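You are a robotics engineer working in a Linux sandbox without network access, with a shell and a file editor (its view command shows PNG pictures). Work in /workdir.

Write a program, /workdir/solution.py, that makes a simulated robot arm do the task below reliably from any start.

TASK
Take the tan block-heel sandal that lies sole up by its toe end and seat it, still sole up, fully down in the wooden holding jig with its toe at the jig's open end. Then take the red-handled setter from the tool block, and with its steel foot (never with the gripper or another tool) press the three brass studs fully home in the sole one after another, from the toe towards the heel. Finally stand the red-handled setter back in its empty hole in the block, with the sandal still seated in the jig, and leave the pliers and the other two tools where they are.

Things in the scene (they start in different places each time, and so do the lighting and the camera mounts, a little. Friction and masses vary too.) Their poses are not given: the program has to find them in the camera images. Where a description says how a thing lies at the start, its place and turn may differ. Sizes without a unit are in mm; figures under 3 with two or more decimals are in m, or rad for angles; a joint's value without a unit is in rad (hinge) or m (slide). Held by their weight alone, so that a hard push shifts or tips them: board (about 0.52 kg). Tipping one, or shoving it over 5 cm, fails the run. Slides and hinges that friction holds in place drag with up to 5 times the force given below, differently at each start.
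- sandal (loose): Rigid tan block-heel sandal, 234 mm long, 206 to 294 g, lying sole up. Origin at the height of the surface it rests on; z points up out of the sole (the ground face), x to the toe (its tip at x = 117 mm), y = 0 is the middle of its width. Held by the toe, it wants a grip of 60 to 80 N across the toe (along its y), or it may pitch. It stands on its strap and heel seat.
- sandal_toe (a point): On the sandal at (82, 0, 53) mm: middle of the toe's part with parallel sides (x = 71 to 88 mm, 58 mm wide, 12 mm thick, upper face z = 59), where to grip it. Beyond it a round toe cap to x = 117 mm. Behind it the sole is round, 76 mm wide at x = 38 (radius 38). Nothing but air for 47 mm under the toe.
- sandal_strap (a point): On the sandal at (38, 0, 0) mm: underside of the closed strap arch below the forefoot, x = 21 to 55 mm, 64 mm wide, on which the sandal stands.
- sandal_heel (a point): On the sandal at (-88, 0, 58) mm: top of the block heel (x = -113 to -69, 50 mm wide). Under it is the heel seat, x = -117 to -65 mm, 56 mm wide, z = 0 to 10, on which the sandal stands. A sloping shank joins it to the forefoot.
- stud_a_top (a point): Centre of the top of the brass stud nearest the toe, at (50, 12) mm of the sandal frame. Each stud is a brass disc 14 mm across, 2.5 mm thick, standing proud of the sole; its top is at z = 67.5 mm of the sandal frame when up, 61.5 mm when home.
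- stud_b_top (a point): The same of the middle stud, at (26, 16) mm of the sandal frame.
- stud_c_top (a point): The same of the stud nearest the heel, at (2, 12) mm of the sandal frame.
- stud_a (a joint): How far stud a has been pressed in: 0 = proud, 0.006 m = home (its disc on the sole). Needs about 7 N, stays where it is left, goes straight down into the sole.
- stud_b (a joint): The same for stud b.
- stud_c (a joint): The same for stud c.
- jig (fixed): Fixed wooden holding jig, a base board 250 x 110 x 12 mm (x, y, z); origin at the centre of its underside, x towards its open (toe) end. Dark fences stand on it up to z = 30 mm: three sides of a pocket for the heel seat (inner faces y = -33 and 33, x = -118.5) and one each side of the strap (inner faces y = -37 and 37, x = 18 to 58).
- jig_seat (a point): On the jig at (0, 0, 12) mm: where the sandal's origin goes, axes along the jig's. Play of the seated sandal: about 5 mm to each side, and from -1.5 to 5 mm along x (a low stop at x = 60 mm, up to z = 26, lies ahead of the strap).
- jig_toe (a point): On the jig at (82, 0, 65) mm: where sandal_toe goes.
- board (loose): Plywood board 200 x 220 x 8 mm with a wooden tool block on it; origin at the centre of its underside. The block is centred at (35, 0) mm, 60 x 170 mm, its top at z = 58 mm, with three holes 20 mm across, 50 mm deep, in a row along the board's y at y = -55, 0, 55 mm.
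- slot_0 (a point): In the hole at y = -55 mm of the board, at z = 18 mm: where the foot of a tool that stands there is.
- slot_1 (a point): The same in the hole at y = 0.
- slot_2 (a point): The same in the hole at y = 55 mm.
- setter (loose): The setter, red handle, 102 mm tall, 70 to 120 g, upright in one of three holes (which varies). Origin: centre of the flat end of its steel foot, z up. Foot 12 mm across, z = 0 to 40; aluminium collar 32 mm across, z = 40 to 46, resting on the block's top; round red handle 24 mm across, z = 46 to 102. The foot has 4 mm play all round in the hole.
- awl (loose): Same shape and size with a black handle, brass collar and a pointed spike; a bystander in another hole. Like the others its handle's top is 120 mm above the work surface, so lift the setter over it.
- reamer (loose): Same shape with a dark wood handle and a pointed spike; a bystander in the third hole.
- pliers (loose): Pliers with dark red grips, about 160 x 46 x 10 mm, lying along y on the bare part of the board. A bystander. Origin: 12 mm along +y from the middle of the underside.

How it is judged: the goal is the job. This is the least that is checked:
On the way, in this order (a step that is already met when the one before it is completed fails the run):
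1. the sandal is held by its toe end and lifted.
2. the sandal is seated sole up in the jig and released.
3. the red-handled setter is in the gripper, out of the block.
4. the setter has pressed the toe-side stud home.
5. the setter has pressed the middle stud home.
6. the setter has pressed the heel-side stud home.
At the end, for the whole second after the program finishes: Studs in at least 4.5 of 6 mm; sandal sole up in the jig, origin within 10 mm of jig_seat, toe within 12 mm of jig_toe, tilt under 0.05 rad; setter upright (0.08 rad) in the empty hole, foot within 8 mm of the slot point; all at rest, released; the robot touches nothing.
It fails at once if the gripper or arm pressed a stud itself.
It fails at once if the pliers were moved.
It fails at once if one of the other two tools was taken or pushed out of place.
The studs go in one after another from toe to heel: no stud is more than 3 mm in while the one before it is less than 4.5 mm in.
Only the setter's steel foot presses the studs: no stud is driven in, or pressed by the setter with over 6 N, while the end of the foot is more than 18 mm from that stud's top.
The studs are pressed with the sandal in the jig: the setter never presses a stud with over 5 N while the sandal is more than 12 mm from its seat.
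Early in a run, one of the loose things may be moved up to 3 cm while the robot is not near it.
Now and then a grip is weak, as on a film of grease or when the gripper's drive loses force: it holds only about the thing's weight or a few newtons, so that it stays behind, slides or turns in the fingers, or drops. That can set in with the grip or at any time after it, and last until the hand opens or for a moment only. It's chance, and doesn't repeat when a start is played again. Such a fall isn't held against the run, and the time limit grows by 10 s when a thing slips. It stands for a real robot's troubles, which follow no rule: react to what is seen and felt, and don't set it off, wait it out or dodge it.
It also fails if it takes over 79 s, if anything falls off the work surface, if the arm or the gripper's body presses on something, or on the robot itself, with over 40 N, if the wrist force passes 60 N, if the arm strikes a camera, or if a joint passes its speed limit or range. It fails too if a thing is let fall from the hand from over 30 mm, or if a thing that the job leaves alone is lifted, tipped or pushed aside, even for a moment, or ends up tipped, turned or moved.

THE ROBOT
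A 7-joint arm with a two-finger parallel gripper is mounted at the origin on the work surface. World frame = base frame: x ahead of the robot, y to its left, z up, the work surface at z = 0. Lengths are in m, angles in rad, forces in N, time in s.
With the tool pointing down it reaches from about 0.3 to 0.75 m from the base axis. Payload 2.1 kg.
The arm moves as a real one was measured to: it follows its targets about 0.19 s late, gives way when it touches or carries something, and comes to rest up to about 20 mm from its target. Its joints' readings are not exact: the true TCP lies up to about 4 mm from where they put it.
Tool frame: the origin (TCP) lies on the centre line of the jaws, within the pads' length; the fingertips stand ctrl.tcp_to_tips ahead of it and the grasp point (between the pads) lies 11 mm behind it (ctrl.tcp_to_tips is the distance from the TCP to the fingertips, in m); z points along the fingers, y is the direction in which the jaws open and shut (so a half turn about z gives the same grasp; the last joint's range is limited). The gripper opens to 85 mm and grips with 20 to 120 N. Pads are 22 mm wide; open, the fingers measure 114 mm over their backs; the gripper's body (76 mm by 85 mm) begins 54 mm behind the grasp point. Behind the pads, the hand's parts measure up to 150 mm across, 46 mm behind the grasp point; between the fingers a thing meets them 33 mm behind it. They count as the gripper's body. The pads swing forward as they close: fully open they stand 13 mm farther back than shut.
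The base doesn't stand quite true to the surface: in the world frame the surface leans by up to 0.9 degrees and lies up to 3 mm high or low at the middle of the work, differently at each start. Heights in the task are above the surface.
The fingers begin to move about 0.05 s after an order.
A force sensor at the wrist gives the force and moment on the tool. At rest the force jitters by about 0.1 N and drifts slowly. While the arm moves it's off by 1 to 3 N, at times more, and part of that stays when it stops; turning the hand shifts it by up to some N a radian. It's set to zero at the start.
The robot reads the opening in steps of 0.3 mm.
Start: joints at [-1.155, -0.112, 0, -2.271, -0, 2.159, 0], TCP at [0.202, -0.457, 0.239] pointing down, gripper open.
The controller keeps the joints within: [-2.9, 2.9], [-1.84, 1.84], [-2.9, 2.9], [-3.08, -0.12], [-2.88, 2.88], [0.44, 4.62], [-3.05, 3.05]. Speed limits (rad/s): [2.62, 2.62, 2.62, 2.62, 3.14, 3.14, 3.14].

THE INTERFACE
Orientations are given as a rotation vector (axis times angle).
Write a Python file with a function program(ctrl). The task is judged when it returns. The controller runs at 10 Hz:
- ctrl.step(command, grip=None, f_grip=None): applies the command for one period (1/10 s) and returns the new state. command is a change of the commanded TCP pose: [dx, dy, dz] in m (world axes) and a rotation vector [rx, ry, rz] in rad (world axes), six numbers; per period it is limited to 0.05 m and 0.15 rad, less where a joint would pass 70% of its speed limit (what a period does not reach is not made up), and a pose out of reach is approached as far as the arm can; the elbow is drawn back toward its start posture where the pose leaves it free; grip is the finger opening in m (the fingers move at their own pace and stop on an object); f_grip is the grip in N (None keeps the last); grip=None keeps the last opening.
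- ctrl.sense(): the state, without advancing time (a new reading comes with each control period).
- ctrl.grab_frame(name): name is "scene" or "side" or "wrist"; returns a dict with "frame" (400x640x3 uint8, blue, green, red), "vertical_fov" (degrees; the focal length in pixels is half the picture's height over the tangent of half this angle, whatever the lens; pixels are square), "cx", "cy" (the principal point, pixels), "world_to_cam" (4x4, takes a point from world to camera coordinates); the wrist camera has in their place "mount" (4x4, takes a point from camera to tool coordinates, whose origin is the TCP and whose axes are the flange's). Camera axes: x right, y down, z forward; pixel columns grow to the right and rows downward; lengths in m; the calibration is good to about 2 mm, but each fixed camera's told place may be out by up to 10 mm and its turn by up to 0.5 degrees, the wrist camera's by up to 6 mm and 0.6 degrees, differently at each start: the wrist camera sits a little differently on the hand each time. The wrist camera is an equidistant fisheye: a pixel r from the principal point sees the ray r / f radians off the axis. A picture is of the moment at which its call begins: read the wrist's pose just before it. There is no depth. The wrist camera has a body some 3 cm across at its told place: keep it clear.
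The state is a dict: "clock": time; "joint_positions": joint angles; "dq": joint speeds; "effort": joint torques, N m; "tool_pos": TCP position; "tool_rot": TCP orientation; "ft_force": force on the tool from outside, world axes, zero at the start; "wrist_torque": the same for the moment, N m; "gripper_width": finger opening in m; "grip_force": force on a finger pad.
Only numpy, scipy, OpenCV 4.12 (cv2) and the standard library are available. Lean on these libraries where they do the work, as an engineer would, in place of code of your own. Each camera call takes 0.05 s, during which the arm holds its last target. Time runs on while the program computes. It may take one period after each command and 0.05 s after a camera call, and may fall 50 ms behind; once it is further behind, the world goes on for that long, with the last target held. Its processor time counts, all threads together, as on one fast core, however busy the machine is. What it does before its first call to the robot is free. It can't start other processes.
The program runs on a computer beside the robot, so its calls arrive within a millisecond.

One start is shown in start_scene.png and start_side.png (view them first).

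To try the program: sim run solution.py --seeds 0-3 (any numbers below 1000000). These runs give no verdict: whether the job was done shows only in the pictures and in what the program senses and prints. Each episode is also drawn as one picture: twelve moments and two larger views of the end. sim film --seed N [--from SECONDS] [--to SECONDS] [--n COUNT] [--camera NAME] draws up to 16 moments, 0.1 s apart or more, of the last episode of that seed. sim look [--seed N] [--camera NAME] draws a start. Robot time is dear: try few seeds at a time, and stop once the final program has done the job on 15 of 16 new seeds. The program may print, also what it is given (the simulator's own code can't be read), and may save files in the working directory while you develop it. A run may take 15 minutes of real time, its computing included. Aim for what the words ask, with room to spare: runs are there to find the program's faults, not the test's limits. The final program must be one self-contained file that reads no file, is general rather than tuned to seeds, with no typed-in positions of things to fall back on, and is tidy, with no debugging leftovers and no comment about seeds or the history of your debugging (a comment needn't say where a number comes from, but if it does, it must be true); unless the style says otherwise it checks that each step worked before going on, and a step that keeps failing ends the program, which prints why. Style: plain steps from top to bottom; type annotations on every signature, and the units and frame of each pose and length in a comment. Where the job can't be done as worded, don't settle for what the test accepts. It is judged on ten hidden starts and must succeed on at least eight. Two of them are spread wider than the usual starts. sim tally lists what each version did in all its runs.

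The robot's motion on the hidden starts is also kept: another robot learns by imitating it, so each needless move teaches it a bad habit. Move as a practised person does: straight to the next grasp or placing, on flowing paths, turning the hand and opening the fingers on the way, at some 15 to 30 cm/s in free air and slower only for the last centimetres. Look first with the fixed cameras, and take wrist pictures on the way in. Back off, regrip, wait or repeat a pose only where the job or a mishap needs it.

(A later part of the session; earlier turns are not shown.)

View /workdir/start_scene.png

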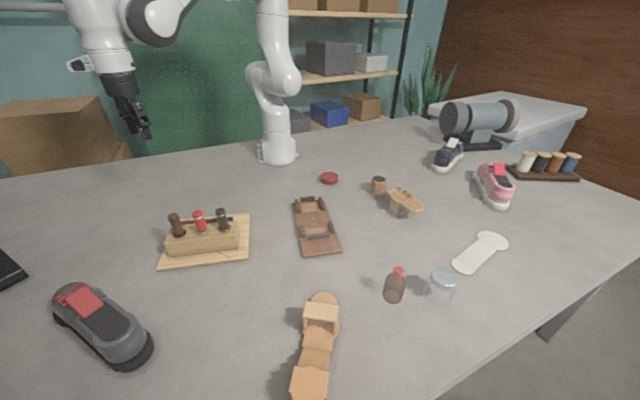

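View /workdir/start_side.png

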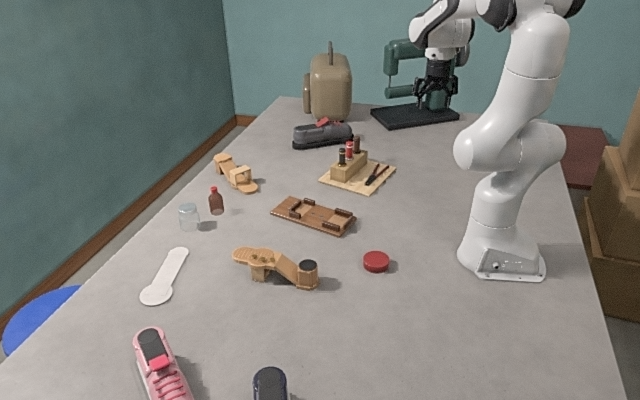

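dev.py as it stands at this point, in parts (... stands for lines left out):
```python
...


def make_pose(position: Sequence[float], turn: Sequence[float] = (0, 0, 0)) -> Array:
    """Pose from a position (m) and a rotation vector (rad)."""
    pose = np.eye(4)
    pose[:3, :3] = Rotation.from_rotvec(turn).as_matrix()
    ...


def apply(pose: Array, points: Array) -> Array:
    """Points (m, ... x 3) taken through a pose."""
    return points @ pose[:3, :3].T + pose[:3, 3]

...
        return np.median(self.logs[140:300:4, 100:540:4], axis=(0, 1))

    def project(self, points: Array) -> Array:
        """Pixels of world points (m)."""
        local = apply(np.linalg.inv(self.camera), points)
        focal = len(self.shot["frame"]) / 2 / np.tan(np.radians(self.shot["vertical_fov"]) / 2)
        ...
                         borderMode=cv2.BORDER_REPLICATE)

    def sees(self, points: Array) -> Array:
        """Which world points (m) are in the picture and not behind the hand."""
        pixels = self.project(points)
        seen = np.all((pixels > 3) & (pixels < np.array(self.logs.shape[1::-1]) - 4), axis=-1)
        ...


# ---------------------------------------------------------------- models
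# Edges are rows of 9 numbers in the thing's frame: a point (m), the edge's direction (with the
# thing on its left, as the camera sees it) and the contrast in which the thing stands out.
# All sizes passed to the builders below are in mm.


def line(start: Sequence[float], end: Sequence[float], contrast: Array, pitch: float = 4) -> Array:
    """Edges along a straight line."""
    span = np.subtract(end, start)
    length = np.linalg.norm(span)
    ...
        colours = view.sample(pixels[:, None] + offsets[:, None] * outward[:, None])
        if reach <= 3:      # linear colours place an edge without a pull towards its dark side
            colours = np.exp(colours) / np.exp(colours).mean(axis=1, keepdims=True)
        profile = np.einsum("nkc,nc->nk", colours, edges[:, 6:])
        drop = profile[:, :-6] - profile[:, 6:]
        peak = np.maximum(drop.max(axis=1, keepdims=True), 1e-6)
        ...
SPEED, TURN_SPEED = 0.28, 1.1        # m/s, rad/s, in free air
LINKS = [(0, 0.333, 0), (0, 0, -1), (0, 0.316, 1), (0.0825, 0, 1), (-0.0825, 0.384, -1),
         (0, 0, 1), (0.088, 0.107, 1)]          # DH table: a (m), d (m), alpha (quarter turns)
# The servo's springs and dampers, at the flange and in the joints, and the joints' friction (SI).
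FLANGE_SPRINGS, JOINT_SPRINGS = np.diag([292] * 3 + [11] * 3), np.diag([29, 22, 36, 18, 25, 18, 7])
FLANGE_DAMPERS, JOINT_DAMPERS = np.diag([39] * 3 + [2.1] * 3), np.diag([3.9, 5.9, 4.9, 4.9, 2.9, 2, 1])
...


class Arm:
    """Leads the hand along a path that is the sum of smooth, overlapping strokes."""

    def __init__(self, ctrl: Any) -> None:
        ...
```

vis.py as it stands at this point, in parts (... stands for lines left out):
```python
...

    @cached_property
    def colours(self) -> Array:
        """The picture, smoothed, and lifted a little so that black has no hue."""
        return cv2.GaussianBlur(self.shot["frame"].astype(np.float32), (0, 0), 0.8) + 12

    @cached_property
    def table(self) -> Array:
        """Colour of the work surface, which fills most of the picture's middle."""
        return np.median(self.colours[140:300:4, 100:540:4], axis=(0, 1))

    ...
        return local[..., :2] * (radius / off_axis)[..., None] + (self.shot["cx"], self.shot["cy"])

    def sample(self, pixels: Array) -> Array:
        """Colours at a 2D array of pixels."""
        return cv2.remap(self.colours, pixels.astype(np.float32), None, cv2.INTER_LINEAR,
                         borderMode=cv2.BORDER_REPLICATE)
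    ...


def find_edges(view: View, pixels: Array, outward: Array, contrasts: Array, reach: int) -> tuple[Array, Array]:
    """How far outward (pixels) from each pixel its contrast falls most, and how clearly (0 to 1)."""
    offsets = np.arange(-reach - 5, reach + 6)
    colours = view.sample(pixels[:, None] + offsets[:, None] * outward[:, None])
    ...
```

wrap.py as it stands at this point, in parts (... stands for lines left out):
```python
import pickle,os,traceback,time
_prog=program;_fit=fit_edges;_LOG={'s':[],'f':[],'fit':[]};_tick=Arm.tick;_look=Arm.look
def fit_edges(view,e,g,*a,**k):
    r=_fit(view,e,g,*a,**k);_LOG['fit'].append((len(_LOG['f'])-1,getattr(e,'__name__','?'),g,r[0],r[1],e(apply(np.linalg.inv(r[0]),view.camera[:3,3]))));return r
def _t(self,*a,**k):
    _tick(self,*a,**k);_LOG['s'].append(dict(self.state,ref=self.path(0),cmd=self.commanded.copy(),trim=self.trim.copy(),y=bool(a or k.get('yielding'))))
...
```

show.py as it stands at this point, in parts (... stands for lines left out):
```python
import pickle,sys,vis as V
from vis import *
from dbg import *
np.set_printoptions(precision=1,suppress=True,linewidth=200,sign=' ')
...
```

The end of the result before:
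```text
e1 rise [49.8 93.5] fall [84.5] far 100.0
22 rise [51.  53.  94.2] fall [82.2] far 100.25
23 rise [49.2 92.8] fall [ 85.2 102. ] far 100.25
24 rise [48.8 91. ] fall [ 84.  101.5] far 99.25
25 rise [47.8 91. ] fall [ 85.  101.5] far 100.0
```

```bash
cd /workdir; cat > solution.py <<'E'
"""Seats a sandal in its jig, presses its three studs home with the setter and puts the setter back.

The fixed cameras find the things roughly; on the way in, the wrist camera fits their edges.
The hand follows smooth, overlapping strokes, and every touch-down is felt with the wrist sensor.
Lengths are in m, angles in rad, forces in N and times in s, unless a comment says mm or pixels.
"""
from dataclasses import dataclass
from functools import cached_property, partial
from typing import Any, Callable, Optional, Sequence

import cv2
import numpy as np
from numpy.linalg import inv, norm
from scipy.ndimage import gaussian_filter1d
from scipy.spatial.transform import Rotation

Array = np.ndarray
MM = 0.001


class Mishap(Exception):
    """A step went wrong, and may be tried again."""


class Failure(Exception):
    """The job cannot go on."""


# ------------------------------------------------------------------------------------ poses
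# A pose is a 4x4 matrix (m) that takes a point from a thing's own frame to the world frame,
# unless its comment names another frame.


def make_pose(position: Sequence[float] = (0, 0, 0), turn: Sequence[float] = (0, 0, 0)) -> Array:
    """Pose from a position (m) and a rotation vector (rad)."""
    pose = np.eye(4)
    pose[:3, :3] = Rotation.from_rotvec(turn).as_matrix()
    pose[:3, 3] = position
    return pose


def apply(pose: Array, points: Array) -> Array:
    """Points (m, ... x 3) taken through a pose."""
    return points @ pose[:3, :3].T + pose[:3, 3]


def heading(pose: Array) -> float:
    """Direction of a pose's x axis about z (rad)."""
    return float(np.arctan2(pose[1, 0], pose[0, 0]))


def tilt(pose: Array) -> float:
    """Angle (rad) by which a pose's z axis leans."""
    return float(np.arccos(min(1.0, pose[2, 2])))


def difference(to: Array, start: Array) -> Array:
    """Shift (m) and rotation vector (rad) from one pose to another, in their parent frame's axes."""
    return np.r_[to[:3, 3] - start[:3, 3], Rotation.from_matrix(to[:3, :3] @ start[:3, :3].T).as_rotvec()]


def moved(pose: Array, change: Array) -> Array:
    """A pose after a shift (m) and a turn about its origin (rad), both in world axes."""
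    result = make_pose(turn=change[3:]) @ pose
    result[:3, 3] = pose[:3, 3] + change[:3]
    return result


# ------------------------------------------------------------------------------------ pictures
# Colour contrasts, as weights on blue, green and red.
WARM = np.array([-1.0, 0.0, 1.0])
RED = np.array([0.0, -0.7, 0.7])
BRASS = np.array([-1.0, 2.0, -1.0])
DARK = np.array([-0.2, -0.2, -0.2])


@dataclass
class View:
    """One picture and where it was taken from."""
    shot: dict                       # as grab_frame returns it
    camera: Array                    # pose of the camera
    tool: Optional[Array] = None     # pose of the TCP, if the hand may hide things
    opening: float = 0.0             # finger opening (m)

    @cached_property
    def colours(self) -> Array:
        """The picture, smoothed, and lifted a little so that black has no hue."""
        return cv2.GaussianBlur(self.shot["frame"].astype(np.float32), (0, 0), 0.8) + 12

    @cached_property
    def table(self) -> Array:
        """Colour of the work surface, which fills most of the picture's middle."""
        return np.median(self.colours[140:300:4, 60:580:4], axis=(0, 1))

    def project(self, points: Array) -> Array:
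        """Pixels of world points (m)."""
        local = apply(inv(self.camera), points)
        focal = len(self.shot["frame"]) / 2 / np.tan(np.radians(self.shot["vertical_fov"]) / 2)
        off_axis = np.hypot(local[..., 0], local[..., 1]) + 1e-9
        angle = np.arctan2(off_axis, local[..., 2])
        radius = focal * (angle if "mount" in self.shot else np.tan(angle))
        return local[..., :2] * (radius / off_axis)[..., None] + (self.shot["cx"], self.shot["cy"])

    def sample(self, pixels: Array) -> Array:
        """Colours at a 2D array of pixels."""
        return cv2.remap(self.colours, pixels.astype(np.float32), None, cv2.INTER_LINEAR,
                         borderMode=cv2.BORDER_REPLICATE)

    def sees(self, points: Array) -> Array:
        """Which world points (m) are in the picture and not behind the hand."""
        pixels = self.project(points)
        seen = np.all((pixels > 4) & (pixels < np.array(self.colours.shape[1::-1]) - 5), axis=-1)
        if self.tool is not None:
            eye = apply(inv(self.tool), self.camera[:3, 3])         # m, tool frame, as all below
            rays = apply(inv(self.tool), points) - eye
            tips = 0.010 - 0.013 * (self.opening / 0.085) ** 3      # z of the fingertips, with a margin
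            for side in (-0.011, 0.011):                            # x of the pads' sides
                reach = (side - eye[0]) / np.maximum(rays[..., 0], 1e-6)
                hit = eye + reach[..., None] * rays
                finger = (hit[..., 2] < tips) & (np.abs(hit[..., 1]) > self.opening / 2 - 0.001)
                seen &= ~((reach < 1.05) & (finger | (hit[..., 2] < -0.044)))
        return seen

    def cue(self, name: str, points: Array) -> Array:
        """How much (0 to 1) a 2D array of world points (m) looks like wood, dark, red or a handle."""
        colour = np.log(self.sample(self.project(points)) / self.table)
        wood, dark, red = colour @ WARM / 0.2 - 0.3, colour @ DARK / 0.3 - 0.4, colour @ RED / 0.25 - 1.3
        return np.clip({"wood": wood, "dark": dark, "red": red, "handle": np.maximum(dark, red)}[name], 0, 1)


# ------------------------------------------------------------------------------------ rough search
# A patch is a level rectangle (x0, x1, y0, y1, z: mm, thing's frame), a cue and its weight in the score.
Patch = tuple[tuple[float, float, float, float, float], str, float]


def bare_frame(x: float, y: float, z: float) -> list[Patch]:
    """Patches of bare table just outside a rectangle with half sizes x and y at height z (mm)."""
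    sides = [(x + 8, x + 25, -y, y), (-x - 25, -x - 8, -y, y), (-x, x, y + 8, y + 25), (-x, x, -y - 25, -y - 8)]
    return [((*side, z), "wood", -0.375) for side in sides]


SANDAL_PATCHES = [
    ((-8, 60, -25, 25, 58), "wood", 0.5), ((60, 110, -22, 22, 58), "wood", 0.5),
    ((-105, -25, -18, 18, 25), "wood", 0.7),
    ((-105, -77, -14, 14, 58), "wood", -0.5), ((-105, -77, -14, 14, 58), "dark", 0.3),
    ((-60, 125, 42, 60, 58), "wood", -0.5), ((-60, 125, -60, -42, 58), "wood", -0.5),
    ((124, 142, -30, 30, 58), "wood", -0.4)]
JIG_PATCHES = [
    ((-120, 120, -50, 50, 12), "wood", 1.5), *bare_frame(125, 55, 12),
    ((-115, -65, 33, 45, 24), "dark", 0.2), ((-115, -65, -45, -33, 24), "dark", 0.2),
    ((18, 66, -45, 45, 24), "dark", 0.2), ((80, 120, -45, 45, 12), "dark", -0.6)]
BOARD_PATCHES = [
    ((-95, 95, -105, 105, 8), "wood", 2.0), *bare_frame(100, 110, 8),
    *[((25, 45, y - 10, y + 10, 95), "handle", 0.3) for y in (-55, 0, 55)],
    ((-90, -10, -100, 100, 95), "handle", -0.5)]


def search(views: Sequence[View], patches: Sequence[Patch], centre: Sequence[float],
           half_size: Sequence[float], headings: Array, cell: float = 0.006) -> tuple[Array, float]:
    """Best level pose, and its score, in a world rectangle (m) at its centre's height, on a grid of cells (m)."""
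    rim = round(0.19 / cell)                            # half size of the template (cells)
    ticks = np.arange(-rim, rim + 1) * cell / MM        # mm, thing's frame
    xs, ys = (middle + cell * np.arange(-round(half / cell) - rim, round(half / cell) + rim + 1)
              for middle, half in zip(centre, half_size))
    maps, templates = [], []
    for height, cue in sorted({(area[4], cue) for area, cue, _ in patches}):
        points = np.stack(np.broadcast_arrays(xs, ys[:, None], centre[2] + height * MM), axis=-1)
        maps.append(np.mean([view.cue(cue, points) for view in views], axis=0).astype(np.float32))
        templates.append(np.zeros((len(ticks), len(ticks)), np.float32))
        for (x0, x1, y0, y1, z), name, weight in patches:
            if (z, name) == (height, cue):
                inside = np.outer((ticks >= y0) & (ticks <= y1), (ticks >= x0) & (ticks <= x1))
                templates[-1] += weight * inside / inside.sum()
    seen, template = cv2.merge(maps), cv2.merge(templates)
    found = []
    for angle in headings:
        turn = cv2.getRotationMatrix2D((rim, rim), -np.degrees(angle), 1)
        scores = cv2.matchTemplate(seen, cv2.warpAffine(template, turn, template.shape[:2]), cv2.TM_CCORR)
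        _, score, _, (column, row) = cv2.minMaxLoc(scores)
        found.append((make_pose((xs[column + rim], ys[row + rim], centre[2]), (0, 0, angle)), score))
    return max(found, key=lambda match: match[1])


# ------------------------------------------------------------------------------------ edge models
# An edge is a row of nine numbers in the thing's frame: a point (m), the edge's direction (the
# camera sees the thing on its left) and the contrast in which the thing stands out.
# A model gives the edges that show from an eye (m, thing's frame). The builders take mm.
Model = Callable[[Array], Array]


def line(start: Sequence[float], end: Sequence[float], contrast: Array, pitch: float = 4) -> Array:
    """Edges along a straight line."""
    span = np.subtract(end, start)
    count = round(norm(span) / pitch)
    points = start + np.outer((np.arange(count) + 0.5) / count, span)
    return np.hstack([points * MM, np.tile([*span / norm(span), *contrast], (count, 1))])


def arc(centre: Sequence[float], radius: float, contrast: Array, middle: float = 0, half: float = 180,
        pitch: float = 3) -> Array:
    """Edges along a level arc that runs half degrees to either side of middle."""
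    count = round(np.radians(2 * half) * radius / pitch)
    angles = np.radians(np.linspace(middle - half, middle + half, 2 * count + 1)[1::2])
    out = np.column_stack([np.cos(angles), np.sin(angles), np.zeros(count)])
    return np.hstack([(centre + radius * out) * MM, np.cross([0, 0, 1], out), np.tile(contrast, (count, 1))])


def rectangle(x: float, y: float, z: float) -> Array:
    """Edges round a level wooden rectangle with half sizes x and y at height z."""
    corners = [(-x, -y, z), (x, -y, z), (x, y, z), (-x, y, z)]
    return np.vstack([line(corners[i - 1], corners[i], WARM, 5) for i in range(4)])


def outline(rim: Array, thickness: float, eye: Array) -> Array:
    """A slab's top rim; where a shaded side faces the eye, the edge seems to lie halfway down it."""
    facing = np.sum(np.cross(rim[:, 3:6], [0, 0, 1]) * (eye - rim[:, :3]), axis=1) > 0
    return rim - np.outer(facing, np.eye(9)[2]) * thickness * MM / 2


STUDS = np.array([(50, 12, 67.5), (26, 16, 67.5), (2, 12, 67.5)])    # tops when proud (mm, sandal frame)
STUD_TRAVEL = 0.006
SOLE_RIM = np.vstack([
    arc((88, 0, 59), 29, WARM, 0, 90), arc((38, 0, 59), 38, WARM, 90, 35), arc((38, 0, 59), 38, WARM, -90, 35),
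    line((88, 29, 59), (66, 29, 59), WARM), line((66, -29, 59), (88, -29, 59), WARM),
    line((10, 29, 59), (-12, 29, 59), WARM), line((-12, -29, 59), (10, -29, 59), WARM)])
HEEL_CAP = arc((-91, 0, 58), 23, DARK - WARM / 2)
STUD_RIMS = [arc(stud, 6.8, BRASS, pitch=2) for stud in STUDS]
JIG_RIM, BOARD_RIM = rectangle(125, 55, 12), rectangle(100, 110, 8)


def finger_edges(eye: Array) -> Array:
    """The tips of the fully open pads, in the tool frame."""
    return np.vstack([
        line((8, 42.6, -6), (-6, 42.6, -6), DARK, 1), line((-6, -42.6, -6), (8, -42.6, -6), DARK, 1),
        line((10, 42.6, -22), (10, 42.6, -9), DARK, 1), line((10, -42.6, -9), (10, -42.6, -22), DARK, 1),
        line((-10, 43.5, -6), (-10, 47, -6), 2 * DARK, 0.4), line((-10, -47, -6), (-10, -43.5, -6), 2 * DARK, 0.4)])


def mark_edges(eye: Array, pressed: int = 0) -> Array:
    """The sandal's heel cap and studs, which show against the jig too."""
    return np.vstack([HEEL_CAP] + [rim - np.eye(9)[2] * STUD_TRAVEL * (number < pressed)
                                   for number, rim in enumerate(STUD_RIMS)])


def sandal_edges(eye: Array) -> Array:
    """The sandal against the table."""
    return np.vstack([outline(SOLE_RIM, 12, eye), mark_edges(eye)])


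def jig_edges(eye: Array, sandal: Optional[Array] = None) -> Array:
    """The jig's base, without what the sandal (pose in the jig's frame) hides."""
    edges = outline(JIG_RIM, 12, eye)
    if sandal is None:
        return edges
    start, ends = apply(inv(sandal), eye), apply(inv(sandal), edges[:, :3])
    x, y, _ = (start + (ends - start) * (0.057 - start[2]) / (ends[:, 2:] - start[2])).T / MM   # on the sole
    return edges[(np.hypot(x - 38, y) > 41) & (np.hypot(np.maximum(x - 88, 0), y) > 32)]


def board_edges(eye: Array) -> Array:
    """The tool board's plywood."""
    return outline(BOARD_RIM, 8, eye)


def setter_edges(eye: Array) -> Array:
    """The ends of the setter's red handle, the pale ring round it, and the collar."""
    near = np.degrees(np.arctan2(eye[1], eye[0]))
    return np.vstack([
        arc((0, 0, 100), 11.3, RED, near + 180, 80, 1.2), arc((0, 0, 91), 11.5, RED, near, 50, 1.5),
        arc((0, 0, 85), 11.5, -RED, near, 50, 1.5), arc((0, 0, 48), 11.5, RED, near, 50, 1.2),
        arc((0, 0, 43), 16, -WARM, near, 70, 1.5)])


def find_edges(view: View, pixels: Array, outward: Array, contrasts: Array, reach: int) -> tuple[Array, Array]:
    """How far outward (pixels) from each pixel its contrast falls most, and how clearly (0 to 1)."""
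    offsets = np.arange(-reach - 5, reach + 6)
    colours = view.sample(pixels[:, None] + offsets[:, None] * outward[:, None])
    profile = np.einsum("nkc,nc->nk", colours, contrasts) / colours.mean(axis=(1, 2))[:, None]
    fall = -gaussian_filter1d(profile, 1.3, order=1, mode="nearest")
    best = fall[:, 5:-5].argmax(axis=1) + 5
    before, peak, after = (fall[np.arange(len(fall)), best + shift] for shift in (-1, 0, 1))
    crest = peak >= np.maximum(before, after)
    miss = offsets[best] + crest * (after - before) / (2 * np.maximum(2 * peak - before - after, 1e-9))
    return miss, crest * np.clip(peak / 0.01 - 0.8, 0, 1)


def fit_edges(view: View, model: Model, guess: Array, spread: Sequence[float],
              reaches: Sequence[int] = (10, 5, 3, 2)) -> tuple[Array, float]:
    """The pose that lays a model's edges on the picture's, and the share of them that it finds.

    spread is how far the guess may be off along (mm) and about (mrad) its own axes;
    reaches are the distances (pixels) searched across the edges, pass by pass.
    """
    stiffness = 1 / np.square(np.array(spread) * MM)
    pose, change, share = guess, np.zeros(6), 0.0
    for reach in reaches:
        edges = model(apply(inv(pose), view.camera[:3, 3]))
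        edges = edges[view.sees(apply(pose, edges[:, :3]))]
        if len(edges) < 20:
            return guess, 0.0
        points = edges[:, :3]
        pixels = view.project(apply(pose, points))
        along = view.project(apply(pose, points + MM * edges[:, 3:6])) - pixels
        outward = along[:, ::-1] * (-1, 1) / norm(along, axis=1, keepdims=True)
        miss, strength = find_edges(view, pixels, outward, edges[:, 6:], reach)
        nudged = [guess @ make_pose(*(change + nudge).reshape(2, 3)) for nudge in 1e-4 * np.eye(6)]
        slopes = np.column_stack([np.sum((view.project(apply(other, points)) - pixels) * outward, axis=1) / 1e-4
                                  for other in nudged])
        step = np.zeros(6)
        for scale in np.geomspace(reach, max(0.7, reach / 4), 5):       # reweighted to shed outliers
            weighted = slopes.T * strength / (1 + ((miss - slopes @ step) / scale) ** 2) ** 2
            step = np.linalg.solve(weighted @ slopes + np.diag(stiffness), weighted @ miss - stiffness * change)
        change += step
        pose = guess @ make_pose(*change.reshape(2, 3))
        share = float(np.mean(strength * (np.abs(miss - slopes @ step) < 1.3)))
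    return pose, share


def locate(view: View, patches: Sequence[Patch], model: Model, guess: Array) -> Optional[Array]:
    """Pose of a thing that lies within about 5 cm of a guess, or None if it does not show."""
    spread = (10, 10, 5, 6, 6, 100)
    pose, share = fit_edges(view, model, guess, spread)
    if share < 0.8:
        rough, _ = search([view], patches, guess[:3, 3], (0.048, 0.048), heading(guess) + np.linspace(-0.3, 0.3, 7))
        pose, share = max((pose, share), fit_edges(view, model, rough, spread), key=lambda fit: fit[1])
    return pose if share > 0.5 else None


# ------------------------------------------------------------------------------------ the arm
# A place is [x, y, z (m), tilt about x, tilt about y, heading (rad)] of the downward TCP in the world.
DOWN = make_pose(turn=(np.pi, 0, 0))
HEIGHT, LEVEL, ALL = np.eye(6)[2], 1 - np.eye(6)[2], np.ones(6)     # parts of a place
SPEED, TURN_SPEED = 0.28, 1.1                                       # in free air (m/s, rad/s)
LINKS = [(0, 0.333, 0), (0, 0, -1), (0, 0.316, 1), (0.0825, 0, 1), (-0.0825, 0.384, -1),
         (0, 0, 1), (0.088, 0.107, 1)]                              # DH table: a, d (m), alpha (quarter turns)
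# The servo's springs and dampers, at the flange and in the joints, and the joints' friction (SI units).
FLANGE_SPRINGS, JOINT_SPRINGS = np.diag([370] * 3 + [14] * 3), np.diag([37, 25, 58, 21, 36, 22, 10])
FLANGE_DAMPERS, JOINT_DAMPERS = np.diag([33] * 3 + [1.9] * 3), np.diag([4.9, 6.2, 5.1, 4.9, 2.9, 2, 1.15])
FRICTION = np.array([0.62, 0.77, 0.41, 0.61, 0.75, 0.46, 0.31])


def place_of(pose: Array) -> Array:
    """Place of a TCP pose, with the heading that keeps the last joint within half a turn of zero."""
    bearing = np.arctan2(pose[1, 3], pose[0, 3])
    turn = bearing + (heading(pose) - bearing + np.pi) % (2 * np.pi) - np.pi
    lean = difference(pose, make_pose(turn=(0, 0, turn)) @ DOWN)[3:5]
    return np.r_[pose[:3, 3], lean, turn]


def pose_of(place: Array) -> Array:
    """TCP pose of a place."""
    return make_pose(place[:3], (place[3], place[4], 0)) @ make_pose(turn=(0, 0, place[5])) @ DOWN


def jacobians(joints: Array, tcp: Array) -> tuple[Array, Array]:
    """World Jacobians of the flange and of the TCP, which is at tcp (m, world)."""
    frames = [np.eye(4)]
    for (a, d, alpha), angle in zip(LINKS, joints):
        link = make_pose((a, 0, 0), (alpha * np.pi / 2, 0, 0)) @ make_pose((0, 0, d), (0, 0, angle))
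        frames.append(frames[-1] @ link)
    axes, origins = np.array(frames)[1:, :3, 2], np.array(frames)[1:, :3, 3]
    flange, tool = (np.hstack([np.cross(axes, point - origins), axes]).T for point in (origins[-1], tcp))
    return flange, tool


def progress(time: float, duration: float) -> float:
    """Share of a stroke that is done after a time: a smooth start, a steady middle and a smooth end."""
    ramp = min(0.6, duration / 2)
    since = np.array([time, time - duration + ramp]) / ramp
    rising = np.clip(since, 0, 1)
    area = rising ** 3 - rising ** 4 / 2 + np.maximum(since - 1, 0)
    return float((area[0] - area[1]) * ramp / (duration - ramp))


class Arm:
    """Leads the hand along a path that is the sum of smooth, overlapping strokes."""

    def __init__(self, ctrl: Any) -> None:
        self.ctrl = ctrl
        self.state = ctrl.sense()
        self.time = 0.0                         # along the path
        self.goal = place_of(self.tool)         # place at which the path ends
        self.strokes: list[tuple[float, float, Array]] = []     # start, duration, change of place
        self.commanded = self.tool              # TCP pose last sent
        self.trim = np.zeros(6)                 # summed tracking error (m, rad; world axes)
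        self.mount_fix = np.eye(4)              # correction of the wrist camera's pose, tool frame
        self.opening, self.squeeze = 0.085, 40.0    # order to the fingers (m, N)
        self.held_width = 0.0                   # finger opening on the thing held, else 0

    @property
    def tool(self) -> Array:
        """Pose of the TCP."""
        return make_pose(self.state["tool_pos"], self.state["tool_rot"])

    @property
    def height(self) -> float:
        """World z of the TCP."""
        return float(self.state["tool_pos"][2])

    @property
    def time_left(self) -> float:
        """Time until the path ends."""
        return max([start + duration - self.time for start, duration, _ in self.strokes], default=0.0)

    def path(self, ahead: float) -> Array:
        """Place on the path some time from now."""
        return self.goal - sum((1 - progress(self.time + ahead - start, duration)) * change
                               for start, duration, change in self.strokes)

    def stroke(self, place: Array, parts: Array = ALL, delay: float = 0.0, speed: float = SPEED,
               duration: Optional[float] = None) -> float:
        """Adds a stroke that makes the path end at a place; returns its delay plus its duration."""
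        change = (place - self.goal) * parts
        if duration is None:
            steady = max(norm(change[:3]) / speed, norm(change[3:]) / TURN_SPEED)
            duration = max(0.4, steady + min(0.6, 0.2 + steady))
        self.strokes.append((self.time + 0.12 + max(delay, 0.0), duration, change))
        self.goal = self.goal + change
        return max(delay, 0.0) + duration

    def brake(self) -> None:
        """Gives up the path and comes smoothly to rest."""
        velocity = (self.path(0.05) - self.path(-0.05)) / 0.1
        self.goal, self.strokes = self.path(0) + 0.2 * velocity, [(self.time - 0.4, 0.8, 0.4 * velocity)]

    def ease_off(self) -> None:
        """Gives up the path and stops pushing down."""
        self.goal, self.strokes = self.path(0), []
        self.goal[2] = self.height

    def tick(self, yielding: bool = False) -> None:
        """One control period. A yielding hand stays springy in z and pushes straight down."""
        flange, jacobian = jacobians(self.state["joint_positions"], self.state["tool_pos"])
        give = jacobian @ inv(flange.T @ FLANGE_SPRINGS @ flange + JOINT_SPRINGS)   # TCP motion per joint torque
        to_joints = np.linalg.pinv(jacobian)
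        error = difference(pose_of(self.path(0)), self.tool)
        speed_error = (self.path(0.05) - self.path(-0.05)) / 0.1 - jacobian @ self.state["dq"]
        offset = np.zeros(6)
        if yielding:
            sag = give @ jacobian[2]
            offset = error[2] * sag / sag[2] * LEVEL
            error, speed_error = error * LEVEL, speed_error * LEVEL
        before, target, after = (self.path(ahead) for ahead in (0.07, 0.17, 0.27))
        speeds = to_joints @ (after - before) / 0.2
        drag = ((flange.T @ FLANGE_DAMPERS @ flange + JOINT_DAMPERS) @ speeds
                + FRICTION * np.tanh((speeds + 4 * to_joints @ error) / 0.018))
        inertia = 1.4 * (after - 2 * target + before) * (1, 1, 1, 0.3, 0.3, 0.3)
        self.trim = np.clip(self.trim + 0.23 * error, -0.04, 0.04)
        offset += give @ drag + inertia + 0.35 * error + 0.07 * speed_error + self.trim

        command = difference(moved(pose_of(target), offset), self.commanded)
        command /= max(1, norm(command[:3]) / 0.049, norm(command[3:]) / 0.148)
        self.commanded = moved(self.commanded, command)
        clock = self.state["clock"]
        self.state = self.ctrl.step(command, grip=self.opening, f_grip=self.squeeze)
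        self.time += 0.1 + 0.55 * min(0.05, self.state["clock"] - clock - 0.1)  # a picture holds the path back a bit
        self.strokes = [stroke for stroke in self.strokes if stroke[0] + stroke[1] > self.time]
        if self.state["gripper_width"] < self.held_width - 0.008:
            self.held_width = 0.0
            raise Mishap("it slipped out of the fingers")

    def run(self, seconds: float) -> None:
        """Follows the path for a time."""
        end = self.time + seconds
        while self.time < end - 0.04:
            self.tick()

    def arrive(self, tolerance: float) -> None:
        """Follows the path until the TCP is at its end, within a tolerance (m)."""
        self.run(self.time_left - 0.15)
        for _ in range(12):
            if norm(self.state["tool_pos"] - self.goal[:3]) < tolerance:
                return
            self.tick()
        raise Mishap("the hand did not get to its place")

    def touch_down(self) -> None:
        """Follows the path, yielding, until what is held rests on something or the path ends."""
        forces = [self.state["ft_force"][2]]
        while self.time_left > 0 and forces[-1] - np.median(forces) < 5:
            self.tick(yielding=True)
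            forces.append(self.state["ft_force"][2])
        self.ease_off()

    def grip(self, width: float, squeeze: float) -> None:
        """Closes the fingers on something of a known width (m) with a force (N)."""
        self.opening, self.squeeze = 0.0, squeeze
        for _ in range(10):
            self.tick()
            if self.state["grip_force"] > 0.7 * squeeze:
                break
        if self.state["grip_force"] < 0.5 * squeeze or abs(self.state["gripper_width"] - width) > 0.008:
            raise Mishap("the fingers got no firm grip")
        self.held_width = self.state["gripper_width"]

    def release(self, opening: float) -> None:
        """Opens the fingers to a width (m) and waits until they have let go."""
        self.opening, self.held_width = opening, 0.0
        self.run(0.2)

    def look(self, name: str = "wrist") -> View:
        """Takes a picture; the wrist's pose is only good for the first one after a tick."""
        shot = self.ctrl.grab_frame(name)
        if name != "wrist":
            return View(shot, inv(shot["world_to_cam"]))
        return View(shot, self.tool @ self.mount_fix @ shot["mount"], self.tool, self.state["gripper_width"])


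def travel(arm: Arm, place: Array, cruise: float, leave: float, land: float, speed: float = 0.2) -> None:
    """Plans an arch to a place by way of a cruising height (m, world z).

    The crossing starts leave seconds after the rise, and the descent (m/s) land seconds before the crossing ends.
    """
    arm.stroke(cruise * HEIGHT, HEIGHT, speed=0.2)
    crossing = arm.stroke(place, LEVEL, leave)
    arm.stroke(place, HEIGHT, crossing - land, speed)


def steer(arm: Arm, aim: Callable[[View], Optional[Array]], until: float) -> None:
    """Follows the path until that much time is left, bending its end to the place that each picture gives."""
    aimed = False
    while arm.time_left > until:
        place = aim(arm.look())
        if place is not None:
            aimed = True
            arm.stroke(place, duration=float(np.clip(arm.time_left - until + 0.2, 0.4, 0.8)))
        elif not aimed and arm.time_left < until + 0.7:
            raise Mishap("the wrist camera does not show what the hand is going for")
        arm.run(min(0.3, max(0.1, arm.time_left - until)))


# ------------------------------------------------------------------------------------ the job
TOE_GRASP = make_pose((0.080, 0, 0.045)) @ DOWN                             # TCP in the sandal's frame
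SEAT = make_pose((0.002, 0, 0.012))                                         # sandal in the jig's frame, mid-play
SLOTS = [make_pose((0.035, y, 0.018), (0, 0, -np.pi / 2)) for y in (-0.055, 0, 0.055)]   # setter in the board's frame
HANDLE_GRASP = make_pose((0, 0, 0.075)) @ DOWN                              # TCP in the setter's frame
TOE_WIDTH, HANDLE_WIDTH = 0.057, 0.022                                      # finger openings on them
OVER_TOOLS = 0.142                                                          # safe height of the setter's foot, board frame


@dataclass
class Things:
    """What is known of the scene."""
    sandal: Array       # pose
    jig: Array          # pose
    board: Array        # pose
    slot: Array         # pose of the setter in its hole, board frame
    held: Array         # pose of the thing in the hand, tool frame
    pressed: int = 0    # studs that are home


def survey(arm: Arm) -> Things:
    """Finds the things with the fixed cameras, and the wrist camera's true seat from the fingertips."""
    views = [arm.look("scene"), arm.look("side")]
    shot = arm.look().shot
    fingers, share = fit_edges(View(shot, shot["mount"]), finger_edges, np.eye(4), (5, 5, 5, 1, 1, 5), (16, 12, 8, 4, 2))
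    if share > 0.6:
        arm.mount_fix = inv(fingers)
    poses = []
    for name, patches in (("sandal", SANDAL_PATCHES), ("jig", JIG_PATCHES), ("tool board", BOARD_PATCHES)):
        pose, score = search(views, patches, (0.5, 0, 0), (0.3, 0.6), np.radians(np.arange(0, 360, 10)), 0.008)
        if score < 0.8:
            raise Failure(f"the fixed cameras do not show the {name}")
        poses.append(pose)
    return Things(*poses, slot=red_slot(views, poses[2]), held=np.eye(4))


def red_slot(views: Sequence[View], board: Array) -> Array:
    """The slot (board frame) in which the red handle stands."""
    handle = np.mgrid[-8:9:4, -8:9:4, 55:100:10].reshape(3, 1, -1).transpose(1, 2, 0) * MM     # setter frame
    return max(SLOTS, key=lambda slot: sum(view.cue("red", apply(board @ slot, handle)).mean() for view in views))


def take_sandal(arm: Arm, things: Things) -> None:
    """Goes to the sandal, looking at the jig in passing, and grips its toe."""
    jig_offset = 0.25       # how far beside the jig's centre line the best picture of it was taken

    def aim(view: View) -> Optional[Array]:
        nonlocal jig_offset
        offset = abs(apply(inv(things.jig), view.camera[:3, 3])[1])
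        if offset < jig_offset and arm.height > 0.13:
            level = make_pose(things.jig[:3, 3], (0, 0, heading(things.jig)))
            jig = locate(view, JIG_PATCHES, jig_edges, level)
            if jig is not None:
                things.jig, jig_offset = jig, offset
        if norm(view.camera[:2, 3] - things.sandal[:2, 3]) > 0.25:
            return None
        sandal = locate(view, SANDAL_PATCHES, sandal_edges, things.sandal)
        if sandal is None:
            return None
        things.sandal = sandal
        return place_of(sandal @ TOE_GRASP)

    toe = place_of(things.sandal @ TOE_GRASP)
    travel(arm, toe + 0.025 * HEIGHT, min(arm.goal[2], 0.19), 0, 0.7, 0.17)
    arm.stroke(toe, HEIGHT, arm.time_left - 0.65, 0.08)
    arm.run(arm.time_left - 3.4)
    steer(arm, aim, 0.55)
    arm.arrive(0.003)
    arm.grip(TOE_WIDTH, 78)
    things.sandal, _ = fit_edges(arm.look(), sandal_edges, things.sandal, (3, 4, 2, 10, 5, 30))
    things.held = inv(arm.tool) @ things.sandal


def seat_sandal(arm: Arm, things: Things) -> None:
    """Carries the sandal just over the fences, lowers it into the jig and lets go."""
    gripped = things.held

    def aim(view: View) -> Optional[Array]:
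        in_jig = inv(things.jig) @ arm.tool @ things.held
        over_jig = abs(in_jig[1, 3]) < 0.11
        sandal, share = fit_edges(view, mark_edges if over_jig else sandal_edges, arm.tool @ things.held,
                                  (2, 1, 4, 5, 40, 5))
        slip = difference(inv(arm.tool) @ sandal, gripped)
        if share < 0.4 or norm(slip[:3]) > 0.008 or norm(slip[3:]) > 0.1:
            raise Mishap("the sandal turned in the fingers")
        if not over_jig:
            things.held = inv(arm.tool) @ sandal
        elif abs(in_jig[1, 3]) < 0.05:
            jig, share = fit_edges(view, partial(jig_edges, sandal=in_jig), things.jig, (1, 4, 0.5, 1, 1, 6), (8, 4, 2))
            if share > 0.6:
                things.jig = jig
        return place_of(things.jig @ SEAT @ inv(things.held)) + 0.03 * HEIGHT

    seat = place_of(things.jig @ SEAT @ inv(things.held))
    travel(arm, seat + 0.03 * HEIGHT, max(seat[2] + 0.04, arm.height + 0.03), 0.4, 0.4)
    arm.run(0.4)
    steer(arm, aim, 0.15)
    arm.stroke(arm.goal - 0.042 * HEIGHT, speed=0.05)
    arm.touch_down()
    things.sandal = arm.tool @ things.held
    arm.release(0.085)


def check_seat(arm: Arm, things: Things) -> None:
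    """Rises until the whole sandal shows, and makes sure that it is down between the fences."""
    arm.stroke((things.board[2, 3] + 0.19) * HEIGHT, HEIGHT, speed=0.25)
    arm.run(0.7)
    view = arm.look()
    sandal, share = fit_edges(view, mark_edges, things.jig @ SEAT, (4, 4, 6, 10, 40, 30), (14, 8, 4, 2))
    off = inv(things.jig @ SEAT) @ sandal
    if share < 0.6 or norm(off[:2, 3]) > 0.009 or abs(off[2, 3]) > 0.007 or tilt(off) > 0.055:
        raise Mishap("the sandal is not down in the jig")
    things.sandal = sandal


def recover_sandal(arm: Arm, things: Things) -> None:
    """Sets the sandal down if it is still held, and finds how it lies now."""
    arm.brake()
    if arm.held_width:
        things.sandal = arm.tool @ things.held
        arm.held_width = 0.0
        arm.stroke((things.jig[2, 3] + 0.042) * HEIGHT, HEIGHT, speed=0.08)
        arm.touch_down()
    elif arm.opening == 0:
        things.sandal = arm.tool @ things.held
    arm.release(0.085)
    arm.run(arm.stroke(np.r_[arm.goal[:2], 0.19, 0, 0, arm.goal[5]]))
    view = arm.look()
    centre = (*things.sandal[:2, 3], things.jig[2, 3])
    turns = heading(things.sandal) + np.linspace(-1, 1, 17)
    guesses = [make_pose(centre, (0, 0, heading(things.sandal))), things.jig,
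               search([view], SANDAL_PATCHES, centre, (0.15, 0.15), turns)[0]]
    rests = [make_pose((0, 0, z), (0, pitch, 0)) for z, pitch in ((0, 0), (0.012, 0), (0.018, 0.11), (0.022, -0.11))]
    sandal, share = max((fit_edges(view, sandal_edges, guess @ rest, (15, 15, 10, 100, 100, 150), (20, 12, 6, 3, 2))
                         for guess in guesses for rest in rests), key=lambda fit: fit[1])
    if share < 0.45 or tilt(sandal) > 0.45:
        raise Failure("the sandal is nowhere to be seen sole up")
    things.sandal = sandal


def has_slid(arm: Arm, things: Things, view: View) -> bool:
    """Whether the setter has moved in the fingers; if so, notes where it is now."""
    setter = arm.tool @ things.held
    spread = (0.7, 0.3, 8, 2, 15, 1)
    pose, share = fit_edges(view, setter_edges, setter, spread)
    if share < 0.6:
        pose, share = max((fit_edges(view, setter_edges, setter @ make_pose((0, 0, slide)), spread)
                           for slide in np.arange(-0.024, 0.019, 0.006)), key=lambda fit: fit[1])
    if share < 0.5 or norm(pose[:3, 3] - setter[:3, 3]) < 0.003:
        return False
    things.held = inv(arm.tool) @ pose
    return True


def grip_setter(arm: Arm, things: Things, setter: Array) -> None:
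    """Ends the path at the handle of the standing setter (a pose) and grips it."""
    arm.arrive(0.002)
    arm.grip(HANDLE_WIDTH, 100)
    held = inv(arm.tool) @ setter
    things.held = make_pose((held[0, 3], 0, held[2, 3]), (0, difference(held, DOWN)[4], 0)) @ DOWN  # pads centre it


def take_setter(arm: Arm, things: Things) -> None:
    """Goes to the red handle with the jaws across the row of tools, and grips it."""
    setter = things.board @ things.slot

    def aim(view: View) -> Optional[Array]:
        nonlocal setter
        board = locate(view, BOARD_PATCHES, board_edges, things.board)
        if board is None:
            return None
        things.board = board
        if arm.height > 0.15:
            things.slot = red_slot([view], board)
        pose, share = fit_edges(view, setter_edges, board @ things.slot, (2, 2, 0.5, 3, 3, 1), (6, 3, 2))
        if share < 0.5:
            return None
        setter = pose
        return place_of(setter @ HANDLE_GRASP)

    handle = place_of(setter @ HANDLE_GRASP)
    arm.opening = 0.055
    travel(arm, handle + 0.022 * HEIGHT, things.board[2, 3] + 0.19, 0, 0.5, 0.15)
    arm.stroke(handle, HEIGHT, arm.time_left - 0.6, 0.07)
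    arm.run(arm.time_left - 1.9)
    steer(arm, aim, 0.55)
    grip_setter(arm, things, setter)


def over_stud(things: Things) -> Array:
    """Place of the hand when the setter's foot stands on the next stud."""
    top = apply(things.sandal, STUDS[things.pressed] * MM)
    bearing = np.arctan2(top[1], top[0])
    turn = np.clip(heading(things.board) - np.pi / 2, bearing - 2.5, bearing + 2.5)    # spares the last joint
    foot = things.sandal @ make_pose(STUDS[things.pressed] * MM, (0, 0, turn - heading(things.sandal)))
    return place_of(foot @ inv(things.held))


def aim_at_stud(arm: Arm, things: Things, view: View) -> Optional[Array]:
    """Place just above the next stud, from a picture of the setter and the sandal."""
    has_slid(arm, things, view)
    if norm(arm.tool[:2, 3] - things.sandal[:2, 3]) < 0.12:
        sandal, share = fit_edges(view, partial(mark_edges, pressed=things.pressed), things.sandal, (3, 3, 1, 3, 3, 15))
        if share > 0.5:
            things.sandal = sandal
    return over_stud(things) + 0.01 * HEIGHT


def bring_setter(arm: Arm, things: Things) -> None:
    """Draws the setter out of its hole and carries it over the other tools to the next stud."""
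    cruise = things.board[2, 3] + OVER_TOOLS + things.held[2, 3]
    travel(arm, over_stud(things) + 0.01 * HEIGHT, cruise, 0.65, 0.6, 0.15)
    arm.run(0.5)
    if has_slid(arm, things, arm.look()):
        raise Mishap("the setter stayed behind in the fingers")
    arm.run(0.3)
    steer(arm, partial(aim_at_stud, arm, things), 0.3)


def push_stud(arm: Arm, things: Things) -> bool:
    """Pushes down until the stud has gone its way and stops; returns whether it did."""
    top = over_stud(things)[2]
    arm.stroke((top - 0.11) * HEIGHT, HEIGHT, speed=0.045)
    unloaded, touched, home = arm.state["ft_force"][2], None, False
    while arm.time_left > 0:
        before = arm.height
        arm.tick(yielding=True)
        force = arm.state["ft_force"][2] - unloaded
        if touched is None and force > 4.5:
            touched = arm.height
        way = 0.0 if touched is None else touched - arm.height - force * 4e-5     # less the hand's give (m/N)
        stopped = before - arm.height < 0.0004
        if (stopped and way > 0.005 and force > 12) or force > (40 if stopped else 47):
            home = way > 0.003
            break
        if arm.height < top - (0.007 if touched is None else 0.012):
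            break
    arm.ease_off()
    return home


def press_stud(arm: Arm, things: Things) -> None:
    """Presses the next stud home, and grips anew on the spot if the setter slides in the fingers."""
    if arm.time_left == 0:
        arm.stroke(over_stud(things) + 0.008 * HEIGHT, HEIGHT, duration=0.55)
        arm.run(arm.stroke(over_stud(things), LEVEL, 0.25, duration=0.65) - 0.1)
    home = push_stud(arm, things)
    arm.tick()
    if has_slid(arm, things, arm.look()):
        setter = arm.tool @ things.held
        arm.release(0.034)
        arm.stroke(place_of(setter @ HANDLE_GRASP), HEIGHT, speed=0.06)
        grip_setter(arm, things, setter)
        raise Mishap("the setter slid in the fingers")
    if not home:
        arm.run(arm.stroke(over_stud(things) + 0.015 * HEIGHT))
        arm.stroke(aim_at_stud(arm, things, arm.look()))
        arm.run(0.3)
        raise Mishap("the stud did not go in")
    things.pressed += 1


def return_setter(arm: Arm, things: Things) -> None:
    """Carries the setter over the other tools, lowers it into its hole and lets go."""

    def hole() -> Array:
        return place_of(things.board @ things.slot @ inv(things.held))

    def aim(view: View) -> Optional[Array]:
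        has_slid(arm, things, view)
        if norm(arm.tool[:2, 3] - hole()[:2]) < 0.08:
            board = locate(view, BOARD_PATCHES, board_edges, things.board)
            things.board = things.board if board is None else board
        return hole() + 0.052 * HEIGHT

    travel(arm, hole() + 0.052 * HEIGHT, things.board[2, 3] + OVER_TOOLS + things.held[2, 3], 0.3, 0.45, 0.15)
    arm.run(0.5)
    steer(arm, aim, 0.3)
    for shift in (0.004, -0.008, 0.012, -0.016, 0.008):     # along the tool's x, where the foot is least certain
        arm.stroke(hole() - 0.012 * HEIGHT, HEIGHT, speed=0.065)
        arm.touch_down()
        if arm.height < hole()[2] + 0.015:
            break
        arm.stroke(hole() + 0.048 * HEIGHT, HEIGHT)
        things.held = make_pose((shift, 0, 0)) @ things.held
        arm.run(arm.stroke(hole(), LEVEL, 0.2))
    else:
        raise Failure("the setter's foot does not find its hole")
    arm.release(0.055)
    arm.run(arm.stroke(hole() + 0.06 * HEIGHT, HEIGHT))
    _, share = fit_edges(arm.look(), setter_edges, things.board @ things.slot, (3, 3, 1, 10, 10, 1))
    if share < 0.5:
        raise Failure("the setter does not stand in its hole")


def recover_setter(arm: Arm, things: Things) -> None:
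    """Lets the setter back down into its hole, and backs off for a new grip."""
    arm.brake()
    if arm.held_width:
        arm.held_width = 0.0
        arm.stroke(place_of(things.board @ things.slot @ inv(things.held)) - 0.005 * HEIGHT, speed=0.07)
        arm.touch_down()
    arm.release(0.055)
    arm.run(arm.stroke((things.board[2, 3] + 0.17) * HEIGHT, HEIGHT))


Step = Callable[[Arm, Things], None]


def attempt(name: str, arm: Arm, things: Things, steps: Sequence[Step], recover: Optional[Step] = None) -> None:
    """Runs steps in order, and starts them over after a mishap, a few times at most."""
    for _ in range(4):
        try:
            for step in steps:
                step(arm, things)
            return
        except Mishap as mishap:
            print(f"{arm.state['clock']:.1f} s, {name}: {mishap}")
            if recover is not None:
                recover(arm, things)
    raise Failure(f"{name} keeps failing")


def program(ctrl: Any) -> None:
    """Does the whole job."""
    arm = Arm(ctrl)
    try:
        things = survey(arm)
        attempt("seating the sandal", arm, things, [take_sandal, seat_sandal, check_seat], recover_sandal)
        attempt("fetching the setter", arm, things, [take_setter, bring_setter], recover_setter)
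        for stud in "abc":
            attempt(f"pressing stud {stud}", arm, things, [press_stud])
        return_setter(arm, things)
        print("Done: the sandal is seated, its studs are home and the setter is back in its hole.")
    except (Failure, Mishap) as reason:
        print(f"Stopped: {reason}.")
E
python3 - <<'E'
s=open('wrap.py').read()
s=s.replace("getattr(e,'__name__','?')","getattr(getattr(e,'func',e),'__name__','?')")
open('wrap.py','w').write(s)
s=open('show.py').read()
s=s.replace("import pickle,sys,vis as V\nfrom vis import *","import pickle,sys,solution as V\nfrom solution import *")
open('show.py','w').write(s)
E
cat solution.py wrap.py > dev.py; time sim run dev.py --seeds 0-1; python3 show.py 1 f
```

```text
seed 0: stopped at 79.00 s: out of time (79.0 s, 0.11 s of it while the program computed)
  peaks (forces smoothed over 0.04 s; joint_speed as a share of its limit): {'wrist_N': 6.02, 'joint_speed': 0.52}
  printed:
    Traceback (most recent call last):
      File "/workdir/dev.py", line 879, in program
        try:_prog(ctrl)
            ~~~~~^^^^^^
      File "/workdir/dev.py", line 860, in program
        attempt("seating the sandal", arm, things, [take_sandal, seat_sandal, check_seat], recover_sandal)
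        ~~~~~~~^^^^^^^^^^^^^^^^^^^^^^^^^^^^^^^^^^^^^^^^^^^^^^^^^^^^^^^^^^^^^^^^^^^^^^^^^^^^^^^^^^^^^^^^^^^
      File "/workdir/dev.py", line 846, in attempt
        step(arm, things)
        ~~~~^^^^^^^^^^^^^
      File "/workdir/dev.py", line 628, in seat_sandal
        steer(arm, aim, 0.15)
        ~~~~~^^^^^^^^^^^^^^^^
      File "/workdir/dev.py", line 529, in steer
        arm.run(min(0.3, max(0.1, arm.time_left - until)))
        ~~~~~~~^^^^^^^^^^^^^^^^^^^^^^^^^^^^^^^^^^^^^^^^^^^
      File "/workdir/dev.py", line 466, in run
        self.tick()
        ~~~~~~~~~^^
      File "/workdir/dev.py", line 874, in _t
        _tick(self,*a,**k);_LOG['s'].append(dict(self.state,ref=self.path(0),cmd=self.commanded.copy(),trim=self.trim.copy(),y=bool(a or k.get('yielding'))))
        ~~~~~^^^^^^^^^^^^^
      File "/workdir/dev.py", line 455, in tick
        self.state = self.ctrl.step(command, grip=self.opening, f_grip=self.squeeze)
                     ~~~~~~~~~~~~~~^^^^^^^^^^^^^^^^^^^^^^^^^^^^^^^^^^^^^^^^^^^^^^^^^
    Over: ended
    
    During handling of the above exception, another exception occurred:
    
    Traceback (most recent call last):
      File "/workdir/dev.py", line 882, in program
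        k=len([x for x in os.listdir('/workdir/log') if x[0]=='r']);pickle.dump(_LOG,open(f'/workdir/log/r{k}.pkl','wb'));print('log',k)
                                                                    ~~~~~~~~~~~^^^^^^^^^^^^^^^^^^^^^^^^^^^^^^^^^^^^^^^^^^
    OSError: [Errno 27] File too large
seed 1: stopped at 89.00 s: out of time (89.0 s, 0.12 s of it while the program computed)
  peaks (forces smoothed over 0.04 s; joint_speed as a share of its limit): {'wrist_N': 4.43, 'joint_speed': 0.47}
  printed:
    Traceback (most recent call last):
      File "/workdir/dev.py", line 879, in program
        try:_prog(ctrl)
            ~~~~~^^^^^^
      File "/workdir/dev.py", line 860, in program
        attempt("seating the sandal", arm, things, [take_sandal, seat_sandal, check_seat], recover_sandal)
        ~~~~~~~^^^^^^^^^^^^^^^^^^^^^^^^^^^^^^^^^^^^^^^^^^^^^^^^^^^^^^^^^^^^^^^^^^^^^^^^^^^^^^^^^^^^^^^^^^^
      File "/workdir/dev.py", line 846, in attempt
        step(arm, things)
        ~~~~^^^^^^^^^^^^^
      File "/workdir/dev.py", line 628, in seat_sandal
        steer(arm, aim, 0.15)
        ~~~~~^^^^^^^^^^^^^^^^
      File "/workdir/dev.py", line 529, in steer
        arm.run(min(0.3, max(0.1, arm.time_left - until)))
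        ~~~~~~~^^^^^^^^^^^^^^^^^^^^^^^^^^^^^^^^^^^^^^^^^^^
      File "/workdir/dev.py", line 466, in run
        self.tick()
        ~~~~~~~~~^^
      File "/workdir/dev.py", line 874, in _t
        _tick(self,*a,**k);_LOG['s'].append(dict(self.state,ref=self.path(0),cmd=self.commanded.copy(),trim=self.trim.copy(),y=bool(a or k.get('yielding'))))
        ~~~~~^^^^^^^^^^^^^
      File "/workdir/dev.py", line 455, in tick
        self.state = self.ctrl.step(command, grip=self.opening, f_grip=self.squeeze)
                     ~~~~~~~~~~~~~~^^^^^^^^^^^^^^^^^^^^^^^^^^^^^^^^^^^^^^^^^^^^^^^^^
    Over: ended
    
    During handling of the above exception, another exception occurred:
    
    Traceback (most recent call last):
      File "/workdir/dev.py", line 882, in program
        k=len([x for x in os.listdir('/workdir/log') if x[0]=='r']);pickle.dump(_LOG,open(f'/workdir/log/r{k}.pkl','wb'));print('log',k)
                                                                    ~~~~~~~~~~~^^^^^^^^^^^^^^^^^^^^^^^^^^^^^^^^^^^^^^^^^^
    OSError: [Errno 27] File too large
seed 0 drawn, picture: /workdir/pics/film_16_0.png
seed 1 drawn, picture: /workdir/pics/film_16_1.png
2 run

real	7m47.679s
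user	0m0.066s
sys	0m0.024s
Traceback (most recent call last):
  File "/workdir/show.py", line 6, in <module>
    G=pickle.load(open(f'log/r{k}.pkl','rb'))
_pickle.UnpicklingError: pickle data was truncated
```

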